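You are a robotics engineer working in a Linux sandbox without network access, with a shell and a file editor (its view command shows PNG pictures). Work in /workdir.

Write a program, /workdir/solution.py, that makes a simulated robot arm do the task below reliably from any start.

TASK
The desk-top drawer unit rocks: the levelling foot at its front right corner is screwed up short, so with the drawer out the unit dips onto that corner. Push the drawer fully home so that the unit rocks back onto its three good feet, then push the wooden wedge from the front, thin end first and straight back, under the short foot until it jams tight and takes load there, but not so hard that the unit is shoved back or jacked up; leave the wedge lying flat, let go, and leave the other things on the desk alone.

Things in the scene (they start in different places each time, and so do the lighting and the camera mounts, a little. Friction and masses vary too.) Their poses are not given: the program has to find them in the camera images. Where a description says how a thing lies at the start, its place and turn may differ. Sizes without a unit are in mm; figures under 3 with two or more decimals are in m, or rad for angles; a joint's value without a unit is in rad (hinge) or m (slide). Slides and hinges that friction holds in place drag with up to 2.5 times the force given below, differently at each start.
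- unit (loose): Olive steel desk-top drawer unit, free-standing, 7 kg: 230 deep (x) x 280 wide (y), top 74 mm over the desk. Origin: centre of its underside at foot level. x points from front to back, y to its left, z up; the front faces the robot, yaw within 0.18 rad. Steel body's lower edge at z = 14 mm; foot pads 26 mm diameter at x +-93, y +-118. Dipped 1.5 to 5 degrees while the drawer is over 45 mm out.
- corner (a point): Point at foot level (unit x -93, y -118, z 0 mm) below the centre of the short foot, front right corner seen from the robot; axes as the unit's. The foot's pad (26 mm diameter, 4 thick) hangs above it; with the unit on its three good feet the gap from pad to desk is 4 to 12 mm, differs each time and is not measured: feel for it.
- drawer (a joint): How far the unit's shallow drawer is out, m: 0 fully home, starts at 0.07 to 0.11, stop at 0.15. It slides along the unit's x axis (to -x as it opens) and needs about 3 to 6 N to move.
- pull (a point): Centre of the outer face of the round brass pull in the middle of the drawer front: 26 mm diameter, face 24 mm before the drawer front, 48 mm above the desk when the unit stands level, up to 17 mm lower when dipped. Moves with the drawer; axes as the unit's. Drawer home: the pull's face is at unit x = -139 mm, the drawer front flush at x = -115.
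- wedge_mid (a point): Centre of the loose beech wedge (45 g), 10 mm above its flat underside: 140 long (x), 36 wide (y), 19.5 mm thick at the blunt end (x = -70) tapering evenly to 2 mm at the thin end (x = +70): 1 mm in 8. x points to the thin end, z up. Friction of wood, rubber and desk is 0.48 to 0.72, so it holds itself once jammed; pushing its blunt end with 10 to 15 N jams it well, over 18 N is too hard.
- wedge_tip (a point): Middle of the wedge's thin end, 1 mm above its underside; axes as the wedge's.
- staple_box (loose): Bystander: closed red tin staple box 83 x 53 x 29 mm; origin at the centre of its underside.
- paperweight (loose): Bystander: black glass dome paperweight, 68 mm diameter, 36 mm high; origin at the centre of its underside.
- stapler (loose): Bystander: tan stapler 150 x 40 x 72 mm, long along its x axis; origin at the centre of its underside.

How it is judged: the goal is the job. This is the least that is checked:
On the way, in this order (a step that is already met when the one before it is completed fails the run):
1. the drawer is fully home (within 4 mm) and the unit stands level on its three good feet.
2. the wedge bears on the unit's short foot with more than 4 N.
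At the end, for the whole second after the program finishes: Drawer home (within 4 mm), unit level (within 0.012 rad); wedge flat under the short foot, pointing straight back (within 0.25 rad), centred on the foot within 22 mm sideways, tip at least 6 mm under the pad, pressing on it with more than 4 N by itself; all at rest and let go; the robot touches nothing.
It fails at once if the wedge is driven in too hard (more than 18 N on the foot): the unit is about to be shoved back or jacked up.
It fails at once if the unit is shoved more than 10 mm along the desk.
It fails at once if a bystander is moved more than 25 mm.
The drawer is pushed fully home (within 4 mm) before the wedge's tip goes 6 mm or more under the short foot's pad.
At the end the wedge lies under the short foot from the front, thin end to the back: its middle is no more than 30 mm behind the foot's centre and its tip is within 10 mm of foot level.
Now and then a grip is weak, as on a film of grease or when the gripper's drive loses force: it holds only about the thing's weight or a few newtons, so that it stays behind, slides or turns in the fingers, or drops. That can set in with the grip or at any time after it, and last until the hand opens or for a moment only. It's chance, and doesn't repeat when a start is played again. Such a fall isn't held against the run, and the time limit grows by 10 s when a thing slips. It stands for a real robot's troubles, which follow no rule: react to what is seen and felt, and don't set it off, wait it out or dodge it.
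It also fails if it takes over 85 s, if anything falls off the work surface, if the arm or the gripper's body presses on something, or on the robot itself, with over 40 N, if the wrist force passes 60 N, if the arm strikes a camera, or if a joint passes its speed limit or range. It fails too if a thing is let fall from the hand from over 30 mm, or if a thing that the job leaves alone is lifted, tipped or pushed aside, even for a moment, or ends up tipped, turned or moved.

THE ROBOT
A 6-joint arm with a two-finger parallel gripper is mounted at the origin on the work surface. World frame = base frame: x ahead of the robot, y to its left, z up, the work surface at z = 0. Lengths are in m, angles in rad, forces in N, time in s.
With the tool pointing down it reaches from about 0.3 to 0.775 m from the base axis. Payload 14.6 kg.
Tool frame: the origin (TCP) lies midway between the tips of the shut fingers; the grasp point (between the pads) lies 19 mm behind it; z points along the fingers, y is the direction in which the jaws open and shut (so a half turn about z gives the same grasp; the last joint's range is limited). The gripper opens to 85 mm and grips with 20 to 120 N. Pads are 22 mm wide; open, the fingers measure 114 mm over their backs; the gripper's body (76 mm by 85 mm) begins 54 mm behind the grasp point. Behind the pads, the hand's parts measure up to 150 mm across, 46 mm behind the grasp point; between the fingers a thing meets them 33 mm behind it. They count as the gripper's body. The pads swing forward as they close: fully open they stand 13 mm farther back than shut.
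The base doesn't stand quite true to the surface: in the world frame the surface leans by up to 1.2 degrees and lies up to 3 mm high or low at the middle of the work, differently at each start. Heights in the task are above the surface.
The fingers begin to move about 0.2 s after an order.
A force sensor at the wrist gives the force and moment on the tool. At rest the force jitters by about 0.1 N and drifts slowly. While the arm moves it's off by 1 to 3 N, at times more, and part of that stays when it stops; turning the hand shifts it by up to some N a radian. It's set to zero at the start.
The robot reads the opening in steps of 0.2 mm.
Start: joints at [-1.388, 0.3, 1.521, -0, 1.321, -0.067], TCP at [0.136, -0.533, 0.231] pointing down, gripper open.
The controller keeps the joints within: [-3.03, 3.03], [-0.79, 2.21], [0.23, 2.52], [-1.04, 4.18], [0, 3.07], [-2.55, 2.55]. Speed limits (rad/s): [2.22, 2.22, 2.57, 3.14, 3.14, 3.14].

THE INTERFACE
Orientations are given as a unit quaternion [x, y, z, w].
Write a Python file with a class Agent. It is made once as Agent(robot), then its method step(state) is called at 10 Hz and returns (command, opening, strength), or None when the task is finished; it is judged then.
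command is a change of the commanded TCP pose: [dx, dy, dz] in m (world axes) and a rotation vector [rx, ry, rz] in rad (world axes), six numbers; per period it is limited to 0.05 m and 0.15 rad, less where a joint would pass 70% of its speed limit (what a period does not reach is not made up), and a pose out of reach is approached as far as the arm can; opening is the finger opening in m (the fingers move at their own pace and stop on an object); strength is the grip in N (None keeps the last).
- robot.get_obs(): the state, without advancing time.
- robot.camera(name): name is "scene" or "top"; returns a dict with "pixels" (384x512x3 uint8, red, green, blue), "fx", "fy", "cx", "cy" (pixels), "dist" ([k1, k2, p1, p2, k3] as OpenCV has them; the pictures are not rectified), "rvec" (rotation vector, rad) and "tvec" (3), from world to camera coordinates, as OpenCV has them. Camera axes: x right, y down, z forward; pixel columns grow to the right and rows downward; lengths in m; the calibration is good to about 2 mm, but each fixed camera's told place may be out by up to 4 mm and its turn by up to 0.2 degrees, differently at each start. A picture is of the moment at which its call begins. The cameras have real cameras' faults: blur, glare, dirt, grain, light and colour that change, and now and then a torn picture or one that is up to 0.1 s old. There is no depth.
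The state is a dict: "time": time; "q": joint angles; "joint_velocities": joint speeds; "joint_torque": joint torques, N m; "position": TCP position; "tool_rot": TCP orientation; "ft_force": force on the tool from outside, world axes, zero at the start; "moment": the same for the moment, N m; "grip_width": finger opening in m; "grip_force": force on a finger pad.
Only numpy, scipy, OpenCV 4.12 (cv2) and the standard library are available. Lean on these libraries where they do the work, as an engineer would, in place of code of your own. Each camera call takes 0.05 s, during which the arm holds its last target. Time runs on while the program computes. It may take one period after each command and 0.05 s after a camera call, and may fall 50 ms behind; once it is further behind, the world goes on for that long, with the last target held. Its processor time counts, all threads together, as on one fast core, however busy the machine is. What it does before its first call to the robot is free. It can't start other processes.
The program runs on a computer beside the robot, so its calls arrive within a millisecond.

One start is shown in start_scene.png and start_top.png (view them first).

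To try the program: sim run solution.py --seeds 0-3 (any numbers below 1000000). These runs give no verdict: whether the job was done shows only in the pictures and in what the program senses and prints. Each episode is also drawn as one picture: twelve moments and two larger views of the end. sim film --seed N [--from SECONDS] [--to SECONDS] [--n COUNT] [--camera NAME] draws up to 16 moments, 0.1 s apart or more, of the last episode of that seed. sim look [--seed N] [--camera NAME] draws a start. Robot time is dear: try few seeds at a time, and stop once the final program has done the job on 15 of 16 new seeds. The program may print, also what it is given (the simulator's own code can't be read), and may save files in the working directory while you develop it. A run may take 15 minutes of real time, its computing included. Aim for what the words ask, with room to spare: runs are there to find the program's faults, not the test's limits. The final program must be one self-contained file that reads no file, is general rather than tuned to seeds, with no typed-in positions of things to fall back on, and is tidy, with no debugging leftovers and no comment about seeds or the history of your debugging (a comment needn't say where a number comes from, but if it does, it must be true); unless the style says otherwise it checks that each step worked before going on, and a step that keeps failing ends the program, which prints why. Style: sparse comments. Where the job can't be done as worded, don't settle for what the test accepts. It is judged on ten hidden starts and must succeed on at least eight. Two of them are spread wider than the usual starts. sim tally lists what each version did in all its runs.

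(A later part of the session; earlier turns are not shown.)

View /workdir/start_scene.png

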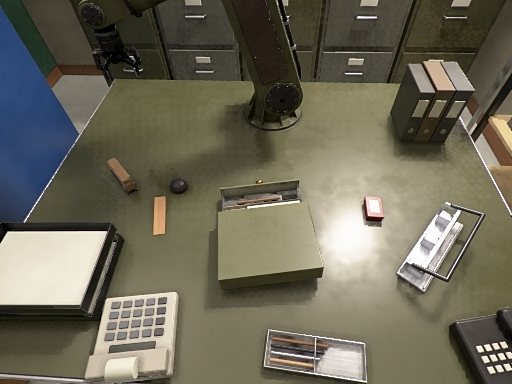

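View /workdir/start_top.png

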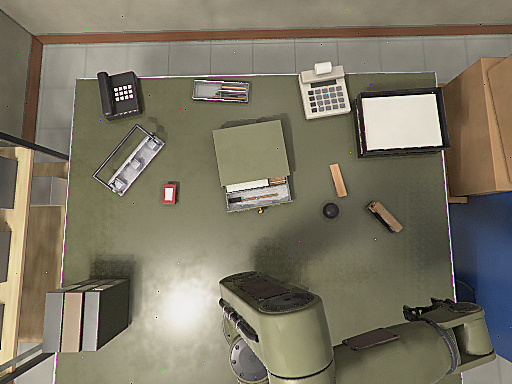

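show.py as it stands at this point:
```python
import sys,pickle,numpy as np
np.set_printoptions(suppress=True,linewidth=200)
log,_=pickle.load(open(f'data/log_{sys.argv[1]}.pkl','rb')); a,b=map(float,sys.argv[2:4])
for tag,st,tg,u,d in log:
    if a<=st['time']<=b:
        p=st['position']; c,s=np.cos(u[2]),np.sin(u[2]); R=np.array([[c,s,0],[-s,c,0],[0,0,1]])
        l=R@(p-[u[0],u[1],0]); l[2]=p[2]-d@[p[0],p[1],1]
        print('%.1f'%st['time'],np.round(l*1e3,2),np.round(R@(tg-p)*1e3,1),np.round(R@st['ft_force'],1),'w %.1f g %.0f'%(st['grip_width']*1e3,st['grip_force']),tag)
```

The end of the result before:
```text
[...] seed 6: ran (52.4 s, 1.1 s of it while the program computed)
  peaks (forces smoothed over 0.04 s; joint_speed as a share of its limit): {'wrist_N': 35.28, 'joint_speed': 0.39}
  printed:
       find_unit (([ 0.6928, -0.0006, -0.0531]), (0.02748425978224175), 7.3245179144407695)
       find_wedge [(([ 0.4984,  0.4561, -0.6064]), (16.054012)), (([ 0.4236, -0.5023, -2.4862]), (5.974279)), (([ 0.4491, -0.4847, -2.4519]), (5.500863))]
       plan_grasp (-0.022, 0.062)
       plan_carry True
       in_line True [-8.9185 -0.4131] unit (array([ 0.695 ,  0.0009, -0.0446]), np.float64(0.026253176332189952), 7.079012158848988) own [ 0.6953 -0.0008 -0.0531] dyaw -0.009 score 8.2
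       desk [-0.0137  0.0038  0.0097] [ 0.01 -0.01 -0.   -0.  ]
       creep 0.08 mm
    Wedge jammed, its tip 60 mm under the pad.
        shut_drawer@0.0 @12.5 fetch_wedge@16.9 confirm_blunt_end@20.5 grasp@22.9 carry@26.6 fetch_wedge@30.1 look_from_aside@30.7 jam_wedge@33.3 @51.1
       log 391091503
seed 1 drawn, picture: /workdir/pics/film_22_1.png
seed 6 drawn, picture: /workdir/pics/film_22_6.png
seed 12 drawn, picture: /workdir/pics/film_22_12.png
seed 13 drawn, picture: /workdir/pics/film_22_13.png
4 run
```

```bash
cd /workdir; cat > peaks.py <<'E'
import sys,pickle,numpy as np
for k in sys.argv[1:]:
    log,_=pickle.load(open(f'data/log_{k}.pkl','rb')); print(k)
    F=np.array([l[1]['ft_force'] for l in log])
    for i in range(1,len(log)):
        if np.linalg.norm(F[i]-F[i-1])>9 and np.linalg.norm(F[i])>np.linalg.norm(F[i-1]): print('   %.1f'%log[i][1]['time'],F[i-1].round(1),F[i].round(1),log[i-1][0])
E
python3 peaks.py 2521364116 1812340982 4111890383 391091503; python3 show.py 391091503 11 13;  python3 show.py 391091503 21.5 27;python3 show.py 391091503 45 50.5
```

View /workdir/pics/film_22_12.png

```text
2521364116
   7.6 [-0.2 -0.3  0.4] [-7.9 -3.   4.8] shut_drawer
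   15.0 [-0.2  0.1  0.1] [-6.1  1.5 15.5] touch_desk/feel_down
   17.0 [-0.1  0.   0.7] [-9.6  2.8 28.7] touch_desk/feel_down
   22.8 [-1.   5.5  0.5] [-5.1  3.7 11.6] fetch_wedge/confirm_blunt_end/feel_down
   26.1 [-0.9  5.6  1.3] [-6.1  2.8 17. ] fetch_wedge/grasp/feel_down
   31.4 [-0.  -0.2 -0.2] [-2.2  0.4 12.2] fetch_wedge/carry/feel_down
1812340982
   6.1 [-0.2  0.4  0.1] [-2.9  0.1 14.2] shut_drawer/touch_desk/feel_down
   8.0 [-0.4  0.3  0.2] [-11.    1.7   3.3] shut_drawer
   11.8 [-3.9  1.   2.8] [-13.3   2.    9.7] shut_drawer
   14.2 [-0.2  0.5  0.6] [-7.4  2.6 19.5] touch_desk/feel_down
   16.4 [-0.3  0.3  0.5] [-11.3   3.2  35.3] touch_desk/feel_down
   24.0 [-0.2  0.8  0.2] [-1.7  1.5 10.7] fetch_wedge/grasp/feel_down
   30.0 [-0.6  0.4 -0.3] [-10.3   2.6  26.8] fetch_wedge/carry/feel_down
4111890383
   5.9 [0.7 1.  0.5] [-7.2 -2.6 27.1] shut_drawer/touch_desk/feel_down
   8.1 [0.5 0.5 0.3] [-10.3   3.7   6.3] shut_drawer
   12.0 [-8.5  3.2  3.5] [-18.3   4.   10.4] shut_drawer
   15.0 [0.5 0.7 0. ] [-8.4 -0.4 25. ] touch_desk/feel_down
   17.1 [ 0.9  0.6 -0.3] [-8.9 -1.2 33. ] touch_desk/feel_down
   21.9 [1.2 1.2 0.1] [-0.5  2.7  9. ] fetch_wedge/confirm_blunt_end/feel_down
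   25.2 [1.  1.8 2. ] [-6.2  6.  20.1] fetch_wedge/grasp/feel_down
   31.6 [ 0.7  0.7 -0.3] [-10.2  -1.2  30.9] fetch_wedge/carry/feel_down
391091503
   5.4 [ 0.2 -0.6 -0. ] [-4.6  0.1 18.2] shut_drawer/touch_desk/feel_down
   14.6 [ 0.4 -0.3  0.4] [-6.3  1.3 17. ] touch_desk/feel_down
   16.6 [ 0.7 -0.5  0.4] [-8.1  1.9 26. ] touch_desk/feel_down
   22.6 [-3.9 -2.8  0.1] [-6.8 -5.7  8.9] fetch_wedge/confirm_blunt_end/feel_down
   25.8 [-3.5 -3.   0.2] [-6.5 -5.4  9.7] fetch_wedge/grasp/feel_down
   30.0 [-3.2 -4.3 -0.2] [-30.5  -1.9  54.3] fetch_wedge/carry/descend
11.0 [-151.63   -0.22   24.51] [ 0.6  0.2 -0.5] [-4.2 -1.8 -1.8] w 0.0 g 2 shut_drawer
11.1 [-150.94   -0.21   24.51] [ 0.6  0.2 -0.5] [-3.9 -2.  -2.2] w 0.0 g 2 shut_drawer
11.2 [-150.24   -0.21   24.51] [ 0.6  0.2 -0.5] [-3.7 -1.8 -2.5] w 0.0 g 2 shut_drawer
11.3 [-149.53   -0.2    24.52] [ 0.6  0.2 -0.5] [-3.7 -1.4 -2.2] w 0.0 g 2 shut_drawer
11.4 [-148.82   -0.19   24.53] [ 0.6  0.2 -0.5] [-4.  -1.4 -2.5] w -0.0 g 2 shut_drawer
11.5 [-148.11   -0.18   24.54] [ 0.6  0.2 -0.5] [-3.5 -1.1 -2.7] w -0.0 g 2 shut_drawer
11.6 [-147.48   -0.18   24.52] [ 0.2  0.2 -0.5] [-8.1 -1.2 -2.3] w -0.0 g 4 shut_drawer
11.7 [-147.5    -0.18   24.49] [ 0.5  0.2 -0.5] [-7.1 -1.3 -0.2] w -0.0 g 4 shut_drawer
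11.8 [-147.48   -0.18   24.47] [ 0.6  0.2 -0.5] [-10.1  -1.4   1.8] w -0.0 g 5 shut_drawer
11.9 [-147.49   -0.18   24.48] [ 0.7  0.2 -0.5] [-10.   -1.5   1.9] w -0.0 g 5 shut_drawer
12.0 [-147.49   -0.18   24.47] [ 0.8  0.2 -0.5] [-11.2  -1.4   2.5] w -0.0 g 6 shut_drawer
12.1 [-147.49   -0.18   24.47] [-3.4  0.2 -0.5] [-11.2  -1.4   2.6] w -0.0 g 6 shut_drawer/move/follow
12.2 [-150.11   -0.16   25.  ] [-9.1  0.2 -1. ] [ 0.7 -0.3  0.4] w 0.0 g 0 shut_drawer/move/follow
12.3 [-158.45   -0.18   25.1 ] [-9.1  0.2 -1.1] [ 1.3 -0.7  0.4] w 0.0 g 0 shut_drawer/move/follow
12.4 [-167.68   -0.18   24.88] [-4.   0.2 -0.9] [ 0.4 -0.2  0.2] w 0.0 g 0 shut_drawer/move/follow
12.5 [-174.84   -0.18   24.78] [ 0.9 -7.2 -1.5] [ 1.1 -0.2  0.1] w 0.0 g 0 move/follow
12.6 [-174.23   -7.33   24.1 ] [  0.8 -14.8  -2.4] [ 1.3 -1.  -0. ] w 0.0 g 0 move/follow
12.7 [-173.09  -22.65   22.55] [  0.4 -21.6  -3. ] [-0.7 -0.8  0.2] w 0.0 g 0 move/follow
12.8 [-172.25  -45.4    20.12] [  0.7 -28.4  -3.6] [-0.3  0.2 -0.2] w 0.0 g 0 move/follow
12.9 [-171.26  -75.32   17.03] [  0.5 -20.6  -2.8] [ 0.2 -0.3  0.4] w 0.0 g 0 move/follow
21.6 [-258.92  469.38   25.13] [-0.3 -0.  -1.9] [-3.7 -3.5  0.4] w 0.0 g 0 fetch_wedge/confirm_blunt_end/feel_down
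21.7 [-258.84  469.46   24.59] [-0.3 -0.1 -2.2] [-3.5 -3.2  0.5] w 0.0 g 0 fetch_wedge/confirm_blunt_end/feel_down
21.8 [-258.95  469.34   23.49] [-0.2  0.  -1.9] [-3.6 -3.5  0.7] w 0.0 g 0 fetch_wedge/confirm_blunt_end/feel_down
21.9 [-259.04  469.23   22.41] [-0.1  0.1 -1.6] [-3.4 -3.1  0.3] w 0.0 g 0 fetch_wedge/confirm_blunt_end/feel_down
22.0 [-259.09  469.18   21.44] [-0.1  0.2 -1.4] [-3.6 -2.8  0.1] w 0.0 g 0 fetch_wedge/confirm_blunt_end/feel_down
22.1 [-259.11  469.15   20.55] [-0.1  0.2 -1.3] [-3.5 -3.2  0.1] w 0.0 g 0 fetch_wedge/confirm_blunt_end/feel_down
22.2 [-259.12  469.14   19.7 ] [-0.1  0.2 -1.3] [-3.8 -3.2  0.3] w 0.0 g 0 fetch_wedge/confirm_blunt_end/feel_down
22.3 [-259.12  469.14   18.89] [-0.1  0.2 -1.3] [-3.5 -3.2  0.3] w 0.0 g 0 fetch_wedge/confirm_blunt_end/feel_down
22.4 [-259.12  469.14   18.09] [-0.1  0.2 -1.3] [-3.9 -3.3  0.3] w 0.0 g 0 fetch_wedge/confirm_blunt_end/feel_down
22.5 [-259.12  469.14   17.3 ] [-0.1  0.2 -1.3] [-3.8 -3.   0.1] w 0.0 g 0 fetch_wedge/confirm_blunt_end/feel_down
22.6 [-259.05  469.25   16.93] [-0.1  0.1  3.7] [-6.5 -6.1  8.9] w -0.0 g 4 fetch_wedge/confirm_blunt_end/rise/move/follow
22.7 [-259.3   468.96   20.88] [0.1 0.4 4.4] [-4.1 -2.8 -0.7] w 0.0 g 0 fetch_wedge/confirm_blunt_end/rise/move/follow
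22.8 [-259.13  469.12   26.15] [-0.   0.2  3.9] [-3.6 -2.9 -0.3] w 0.0 g 0 fetch_wedge/confirm_blunt_end/rise/move/follow
22.9 [-259.06  469.2    31.08] [ 3.1 -1.8 -1.1] [-3.3 -2.8 -0.1] w 0.0 g 0 fetch_wedge/grasp/move/follow
23.0 [-255.74  467.57   31.59] [ 6.3 -4.2 -1.7] [-3.6 -2.9 -0.5] w 0.0 g 0 fetch_wedge/grasp/move/follow
23.1 [-249.24  463.12   30.73] [ 6.4 -3.8 -0.8] [-3.6 -3.6  0. ] w 0.0 g 0 fetch_wedge/grasp/move/follow
23.2 [-242.25  458.58   30.39] [ 2.6 -1.3 -0.4] [-3.8 -3.7 -0.1] w 13.3 g 0 fetch_wedge/grasp/move/follow
23.3 [-238.65  456.29   30.32] [-1.   1.  -0.3] [-3.5 -3.7  0.3] w 28.3 g 0 fetch_wedge/grasp/set_jaws/hold
23.4 [-238.89  456.46   30.34] [-0.7  0.8 -0.3] [-3.9 -3.6  0.5] w 43.2 g 0 fetch_wedge/grasp/set_jaws/hold
23.5 [-239.52  456.94   30.42] [-0.1  0.3 -0.4] [-3.4 -3.3  0.5] w 58.1 g 0 fetch_wedge/grasp/set_jaws/hold
23.6 [-239.75  457.15   30.51] [ 0.1  0.1 -0.5] [-3.6 -3.5  0.2] w 61.9 g 0 fetch_wedge/grasp/set_jaws/hold
23.7 [-239.82  457.23   30.55] [ 0.2  0.1 -3.5] [-3.6 -3.4  0.4] w 61.9 g 0 fetch_wedge/grasp/descend
23.8 [-239.65  457.38   27.92] [ 0.  -0.1 -6.8] [-3.5 -3.6 -0. ] w 61.9 g 0 fetch_wedge/grasp/descend
23.9 [-239.58  457.33   21.8 ] [-0.  -0.  -6.5] [-4.1 -3.   0.4] w 61.9 g 0 fetch_wedge/grasp/descend
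24.0 [-239.74  457.05   15.2 ] [ 0.1  0.2 -2.9] [-3.6 -3.3 -0.4] w 61.9 g 0 fetch_wedge/grasp/descend
24.1 [-239.9   456.8    11.77] [0.3 0.5 0.6] [-2.9 -3.4  0.2] w 61.9 g 0 fetch_wedge/grasp/descend/settle
24.2 [-239.82  456.82   12.06] [0.2 0.5 0.3] [-3.3 -3.6  0.5] w 61.9 g 0 fetch_wedge/grasp/descend/settle
24.3 [-239.53  457.08   12.89] [-0.1  0.2 -2. ] [-3.3 -3.5  0.3] w 61.9 g 0 fetch_wedge/grasp/feel_down
24.4 [-239.36  457.24   11.82] [-0.3  0.  -2.5] [-3.1 -3.4  0.3] w 61.9 g 0 fetch_wedge/grasp/feel_down
24.5 [-239.46  457.14   10.06] [-0.2  0.1 -2.2] [-3.9 -3.6  0.1] w 61.9 g 0 fetch_wedge/grasp/feel_down
24.6 [-239.53  457.07    8.38] [-0.1  0.2 -2. ] [-3.6 -3.3  0.2] w 61.9 g 0 fetch_wedge/grasp/feel_down
24.7 [-239.55  457.05    6.8 ] [-0.1  0.2 -2. ] [-3.4 -3.2  0.1] w 61.9 g 0 fetch_wedge/grasp/feel_down
24.8 [-239.56  457.05    5.27] [-0.1  0.2 -1.9] [-3.8 -3.4  0.2] w 61.9 g 0 fetch_wedge/grasp/feel_down
24.9 [-239.56  457.05    3.77] [-0.1  0.2 -1.9] [-3.6 -3.4  0.5] w 61.9 g 0 fetch_wedge/grasp/feel_down
25.0 [-239.56  457.05    2.27] [-0.1  0.2 -1.9] [-3.1 -3.4  0.5] w 61.9 g 0 fetch_wedge/grasp/feel_down
25.1 [-239.55  457.05    0.78] [-0.1  0.2 -1.9] [-3.4 -3.   0.4] w 61.9 g 0 fetch_wedge/grasp/feel_down
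25.2 [-239.55  457.06   -0.72] [-0.1  0.2 -1.9] [-3.4 -2.9  0.3] w 61.9 g 0 fetch_wedge/grasp/feel_down
25.3 [-239.55  457.06   -2.22] [-0.1  0.2 -1.2] [-3.5 -3.1  0.5] w 61.9 g 0 fetch_wedge/grasp/feel_down
25.4 [-239.59  457.02   -3.08] [-0.   0.3 -1.2] [-3.6 -3.   0.6] w 61.9 g 0 fetch_wedge/grasp/feel_down
25.5 [-239.55  457.06   -3.76] [-0.1  0.2 -1.3] [-3.4 -3.1  0.6] w 61.9 g 0 fetch_wedge/grasp/feel_down
25.6 [-239.53  457.07   -4.51] [-0.1  0.2 -1.3] [-3.1 -3.2  0.4] w 61.9 g 0 fetch_wedge/grasp/feel_down
25.7 [-239.54  457.07   -5.31] [-0.1  0.2 -1.4] [-3.4 -3.1  0.2] w 61.9 g 0 fetch_wedge/grasp/feel_down
25.8 [-239.49  457.12   -5.67] [-0.1  0.2  1.7] [-6.2 -5.7  9.7] w 62.1 g 5 fetch_wedge/grasp/move/follow
25.9 [-239.64  456.97   -3.58] [0.  0.3 2.1] [-3.1 -3.1 -0. ] w 62.1 g 0 fetch_wedge/grasp/move/follow
26.0 [-239.55  457.06   -0.81] [-0.1  0.2  1.8] [-3.4 -3.5  0.2] w 62.1 g 0 fetch_wedge/grasp/move/follow
26.1 [-239.52  457.09    1.82] [-0.1  0.2 -0.8] [-3.6 -3.1  0.2] w 62.1 g 0 fetch_wedge/grasp/set_jaws/hold
26.2 [-239.4  457.2    2.1] [-0.2  0.1 -1.1] [-3.5 -3.4 -0.2] w 62.1 g 0 fetch_wedge/grasp/set_jaws/hold
26.3 [-239.57  457.04    1.64] [-0.   0.2 -0.6] [-3.3 -3.3 -0.1] w 62.1 g 0 fetch_wedge/grasp/set_jaws/hold
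26.4 [-239.64  456.98    1.45] [ 0.   0.3 -0.5] [-3.4 -3.3 -0.2] w 48.8 g 0 fetch_wedge/grasp/set_jaws/hold
26.5 [-239.59  457.03    1.57] [-0.   0.3 -0.6] [-4.9 -4.7  5.3] w 35.2 g 29 fetch_wedge/grasp/set_jaws/hold
26.6 [-239.56  457.05    1.6 ] [-0.1  0.2  2.9] [-3.8 -3.6  1.8] w 35.0 g 31 fetch_wedge/carry/move/follow
26.7 [-239.83  456.78    4.57] [0.2 0.5 6.9] [-3.6 -3.2 -0.9] w 35.0 g 30 fetch_wedge/carry/move/follow
26.8 [-239.84  456.77   11.79] [0.2 0.5 6.7] [-3.1 -3.   0.1] w 35.0 g 30 fetch_wedge/carry/move/follow
26.9 [-239.55  457.06   19.69] [-0.1  0.2  2.3] [-3.8 -3.5 -0.2] w 35.0 g 30 fetch_wedge/carry/move/follow
27.0 [-239.26  457.34   23.84] [-2.5 -7.1 -1.8] [-3.1 -3.1 -0.6] w 35.0 g 30 fetch_wedge/carry/follow
45.0 [-200.5  -118.22    5.57] [ 0.8  0.2 -0.6] [-3.  -4.5 -0. ] w 14.1 g 0 jam_wedge/drive_wedge
45.1 [-199.67 -118.21    5.55] [ 0.8  0.2 -0.6] [-3.8 -4.3  0.1] w 14.1 g 1 jam_wedge/drive_wedge
45.2 [-198.95 -118.19    5.49] [ 0.5  0.2 -0.5] [-5.9 -4.2  1.6] w 14.1 g 2 jam_wedge/drive_wedge
45.3 [-198.68 -118.18    5.49] [ 0.6  0.2 -0.4] [-6.7 -4.2  1.7] w 14.1 g 2 jam_wedge/drive_wedge
45.4 [-198.36 -118.17    5.5 ] [ 0.7  0.2 -0.4] [-7.7 -4.3  1.5] w 14.1 g 3 jam_wedge/drive_wedge
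45.5 [-198.09 -118.16    5.49] [ 0.9  0.2 -0.3] [-9.1 -4.3  2.7] w 14.1 g 3 jam_wedge/drive_wedge
45.6 [-197.86 -118.14    5.5 ] [ 1.   0.1 -0.3] [-10.4  -4.4   3. ] w 14.1 g 4 jam_wedge/drive_wedge
45.7 [-197.69 -118.13    5.5 ] [ 1.1  0.1 -0.2] [-11.   -4.5   3.1] w 14.1 g 4 jam_wedge/drive_wedge
45.8 [-197.54 -118.12    5.5 ] [ 1.2  0.1 -0.2] [-12.1  -4.6   2.9] w 14.1 g 5 jam_wedge/drive_wedge
45.9 [-197.43 -118.1     5.51] [ 1.3  0.1 -0.1] [-12.2  -4.5   2.8] w 14.1 g 5 jam_wedge/drive_wedge
46.0 [-197.32 -118.09    5.51] [ 1.4  0.1 -0.1] [-12.5  -4.7   3. ] w 14.1 g 5 jam_wedge/drive_wedge
46.1 [-197.22 -118.08    5.52] [ 1.4  0.1 -0. ] [-13.1  -4.7   2.2] w 14.1 g 5 jam_wedge/drive_wedge
46.2 [-197.15 -118.07    5.52] [1.5 0.1 0. ] [-13.6  -4.7   2.3] w 14.1 g 6 jam_wedge/drive_wedge
46.3 [-197.09 -118.06    5.53] [1.6 0.1 0.1] [-13.7  -4.8   1.9] w 14.1 g 6 jam_wedge/drive_wedge
46.4 [-197.04 -118.06    5.53] [1.7 0.1 0.1] [-14.   -4.9   2.6] w 14.1 g 6 jam_wedge/drive_wedge
46.5 [-196.98 -118.05    5.53] [1.7 0.  0.1] [-14.6  -4.8   1.8] w 14.1 g 6 jam_wedge/drive_wedge
46.6 [-196.98 -118.05    5.53] [1.7 0.  0.2] [-14.7  -4.9   2.2] w 14.1 g 6 jam_wedge/drive_wedge
46.7 [-196.91 -118.04    5.55] [1.8 0.  0.2] [-14.3  -4.8   0.6] w 14.1 g 6 jam_wedge/drive_wedge
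46.8 [-196.89 -118.03    5.54] [1.8 0.  0.3] [-15.4  -5.    2. ] w 14.1 g 6 jam_wedge/drive_wedge
46.9 [-196.83 -118.03    5.55] [1.8 0.  0.3] [-14.3  -4.9   0.5] w 13.9 g 6 jam_wedge/drive_wedge
47.0 [-196.82 -118.02    5.54] [1.8 0.  0.3] [-15.4  -5.1   1.5] w 14.1 g 6 jam_wedge/drive_wedge
47.1 [-196.81 -118.02    5.55] [1.9 0.  0.3] [-15.1  -5.1   1. ] w 14.1 g 6 jam_wedge/drive_wedge
47.2 [-196.81 -118.02    5.55] [1.7 0.  0.2] [-15.6  -5.3   1. ] w 14.1 g 6 jam_wedge/drive_wedge/move/follow
47.3 [-196.83 -118.03    5.55] [1.3 0.  0.1] [-13.3  -4.6   0.4] w 14.1 g 5 jam_wedge/drive_wedge/move/follow
47.4 [-196.84 -118.04    5.55] [ 0.7  0.  -0.1] [-10.1  -4.   -0. ] w 14.1 g 4 jam_wedge/drive_wedge/move/follow
47.5 [-196.87 -118.07    5.58] [-0.1  0.1 -0.4] [-6.4 -3.8 -0.2] w 14.1 g 2 jam_wedge/drive_wedge/move/follow
47.6 [-197.03 -118.15    5.59] [-0.8  0.2 -0.7] [-3.1 -4.2 -0.2] w 14.1 g 0 jam_wedge/drive_wedge/move/follow
47.7 [-197.4  -118.29    5.58] [-1.3  0.3 -1. ] [-2.3 -4.7  0.2] w 14.1 g 0 jam_wedge/drive_wedge/move/follow
47.8 [-198.25 -118.3     5.33] [-1.1  0.3 -1. ] [-2.2 -4.6 -0.1] w 14.1 g 0 jam_wedge/drive_wedge/move/follow
47.9 [-199.04 -118.28    5.04] [-0.7  0.3 -0.8] [-2.3 -4.5  0.3] w 14.1 g 0 jam_wedge/drive_wedge/move/follow
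48.0 [-199.56 -118.26    4.84] [-0.4  0.3 -0.7] [-2.4 -4.6  0.2] w 14.1 g 0 jam_wedge/drive_wedge/move/follow
48.1 [-199.82 -118.24    4.73] [-0.1  0.2 -0.6] [-2.5 -4.3  0.2] w 14.1 g 0 jam_wedge/wedge_stays/wedge_stays/hold
48.2 [-199.84 -118.23    4.71] [-0.1  0.2 -0.6] [-2.4 -4.4  0.4] w 14.1 g 0 jam_wedge/wedge_stays/wedge_stays/hold
48.3 [-199.83 -118.23    4.71] [-0.1  0.2 -0.6] [-2.6 -4.6  0.2] w 14.1 g 0 jam_wedge/wedge_stays/wedge_stays/hold
48.4 [-199.83 -118.23    4.71] [-0.1  0.2 -0.6] [-2.5 -4.5  0.3] w 14.1 g 0 jam_wedge/wedge_stays/wedge_stays/hold
48.5 [-199.83 -118.23    4.71] [-0.1  0.2 -0.6] [-2.6 -4.4  0.3] w 14.1 g 0 jam_wedge/wedge_stays/wedge_stays/hold
48.6 [-199.83 -118.23    4.71] [-0.1  0.2 -0.6] [-2.5 -4.3  0.2] w 14.1 g 0 jam_wedge/wedge_stays/wedge_stays/hold
48.7 [-199.83 -118.23    4.71] [ 0.2  0.2 -0.6] [-2.4 -4.4  0.4] w 14.1 g 0 jam_wedge/wedge_stays/wedge_stays
48.8 [-199.55 -118.22    4.7 ] [ 0.2  0.2 -0.6] [-2.4 -4.4  0.1] w 14.1 g 0 jam_wedge/wedge_stays/wedge_stays
48.9 [-199.22 -118.23    4.71] [ 0.2  0.2 -0.6] [-2.4 -4.6  0.1] w 14.1 g 0 jam_wedge/wedge_stays/wedge_stays
49.0 [-198.93 -118.22    4.7 ] [ 0.2  0.2 -0.6] [-2.4 -4.3 -0.1] w 14.1 g 0 jam_wedge/wedge_stays/wedge_stays
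49.1 [-198.63 -118.22    4.69] [ 0.2  0.2 -0.6] [-2.6 -4.2  0. ] w 14.1 g 0 jam_wedge/wedge_stays/wedge_stays
49.2 [-198.34 -118.22    4.69] [ 0.2  0.2 -0.6] [-2.5 -4.5  0.2] w 14.1 g 0 jam_wedge/wedge_stays/wedge_stays
49.3 [-198.04 -118.22    4.69] [ 0.2  0.2 -0.6] [-2.5 -4.5 -0. ] w 14.1 g 0 jam_wedge/wedge_stays/wedge_stays
49.4 [-197.75 -118.22    4.69] [ 0.2  0.2 -0.6] [-2.5 -4.2 -0.2] w 14.1 g 0 jam_wedge/wedge_stays/wedge_stays
49.5 [-197.45 -118.22    4.69] [ 0.2  0.2 -0.6] [-2.7 -4.3  0.1] w 14.1 g 0 jam_wedge/wedge_stays/wedge_stays
49.6 [-197.15 -118.22    4.69] [ 0.2  0.2 -0.6] [-2.6 -4.6 -0.3] w 14.1 g 0 jam_wedge/wedge_stays/wedge_stays
49.7 [-196.98 -118.21    4.65] [ 0.4  0.2 -0.5] [-4.7 -4.6  0.5] w 14.1 g 1 jam_wedge/wedge_stays/wedge_stays
49.8 [-196.9  -118.2     4.61] [-0.6  0.2 -0.5] [-7.2 -4.8  2.4] w 14.1 g 2 jam_wedge/wedge_stays/wedge_stays/move/follow
49.9 [-197.43 -118.23    4.68] [-1.9  0.2 -0.5] [-2.7 -4.2 -0.3] w 14.1 g 0 jam_wedge/wedge_stays/wedge_stays/move/follow
50.0 [-199.13 -118.24    4.73] [-2.8  0.2 -0.6] [-2.5 -4.4 -0.1] w 14.1 g 0 jam_wedge/wedge_stays/wedge_stays/move/follow
50.1 [-201.93 -118.22    4.72] [-1.8  0.2 -0.6] [-2.7 -4.  -0.1] w 14.1 g 0 jam_wedge/wedge_stays/wedge_stays/move/follow
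50.2 [-203.92 -118.21    4.69] [-0.7  0.2 -0.6] [-2.5 -4.2 -0.2] w 14.1 g 0 jam_wedge/wedge_stays/wedge_stays/move/follow
50.3 [-204.76 -118.22    4.72] [0.1 0.2 4.7] [-2.2 -4.2 -0.2] w 14.1 g 0 jam_wedge/rise/move/follow
50.4 [-205.   -118.15    9.73] [ 0.4  0.2 10.3] [-2.6 -3.9 -0. ] w 14.1 g 0 jam_wedge/rise/move/follow
50.5 [-204.86 -118.16   20.73] [ 0.2  0.2 15.2] [-2.1 -3.9  0.1] w 14.1 g 0 jam_wedge/rise/move/follow
```

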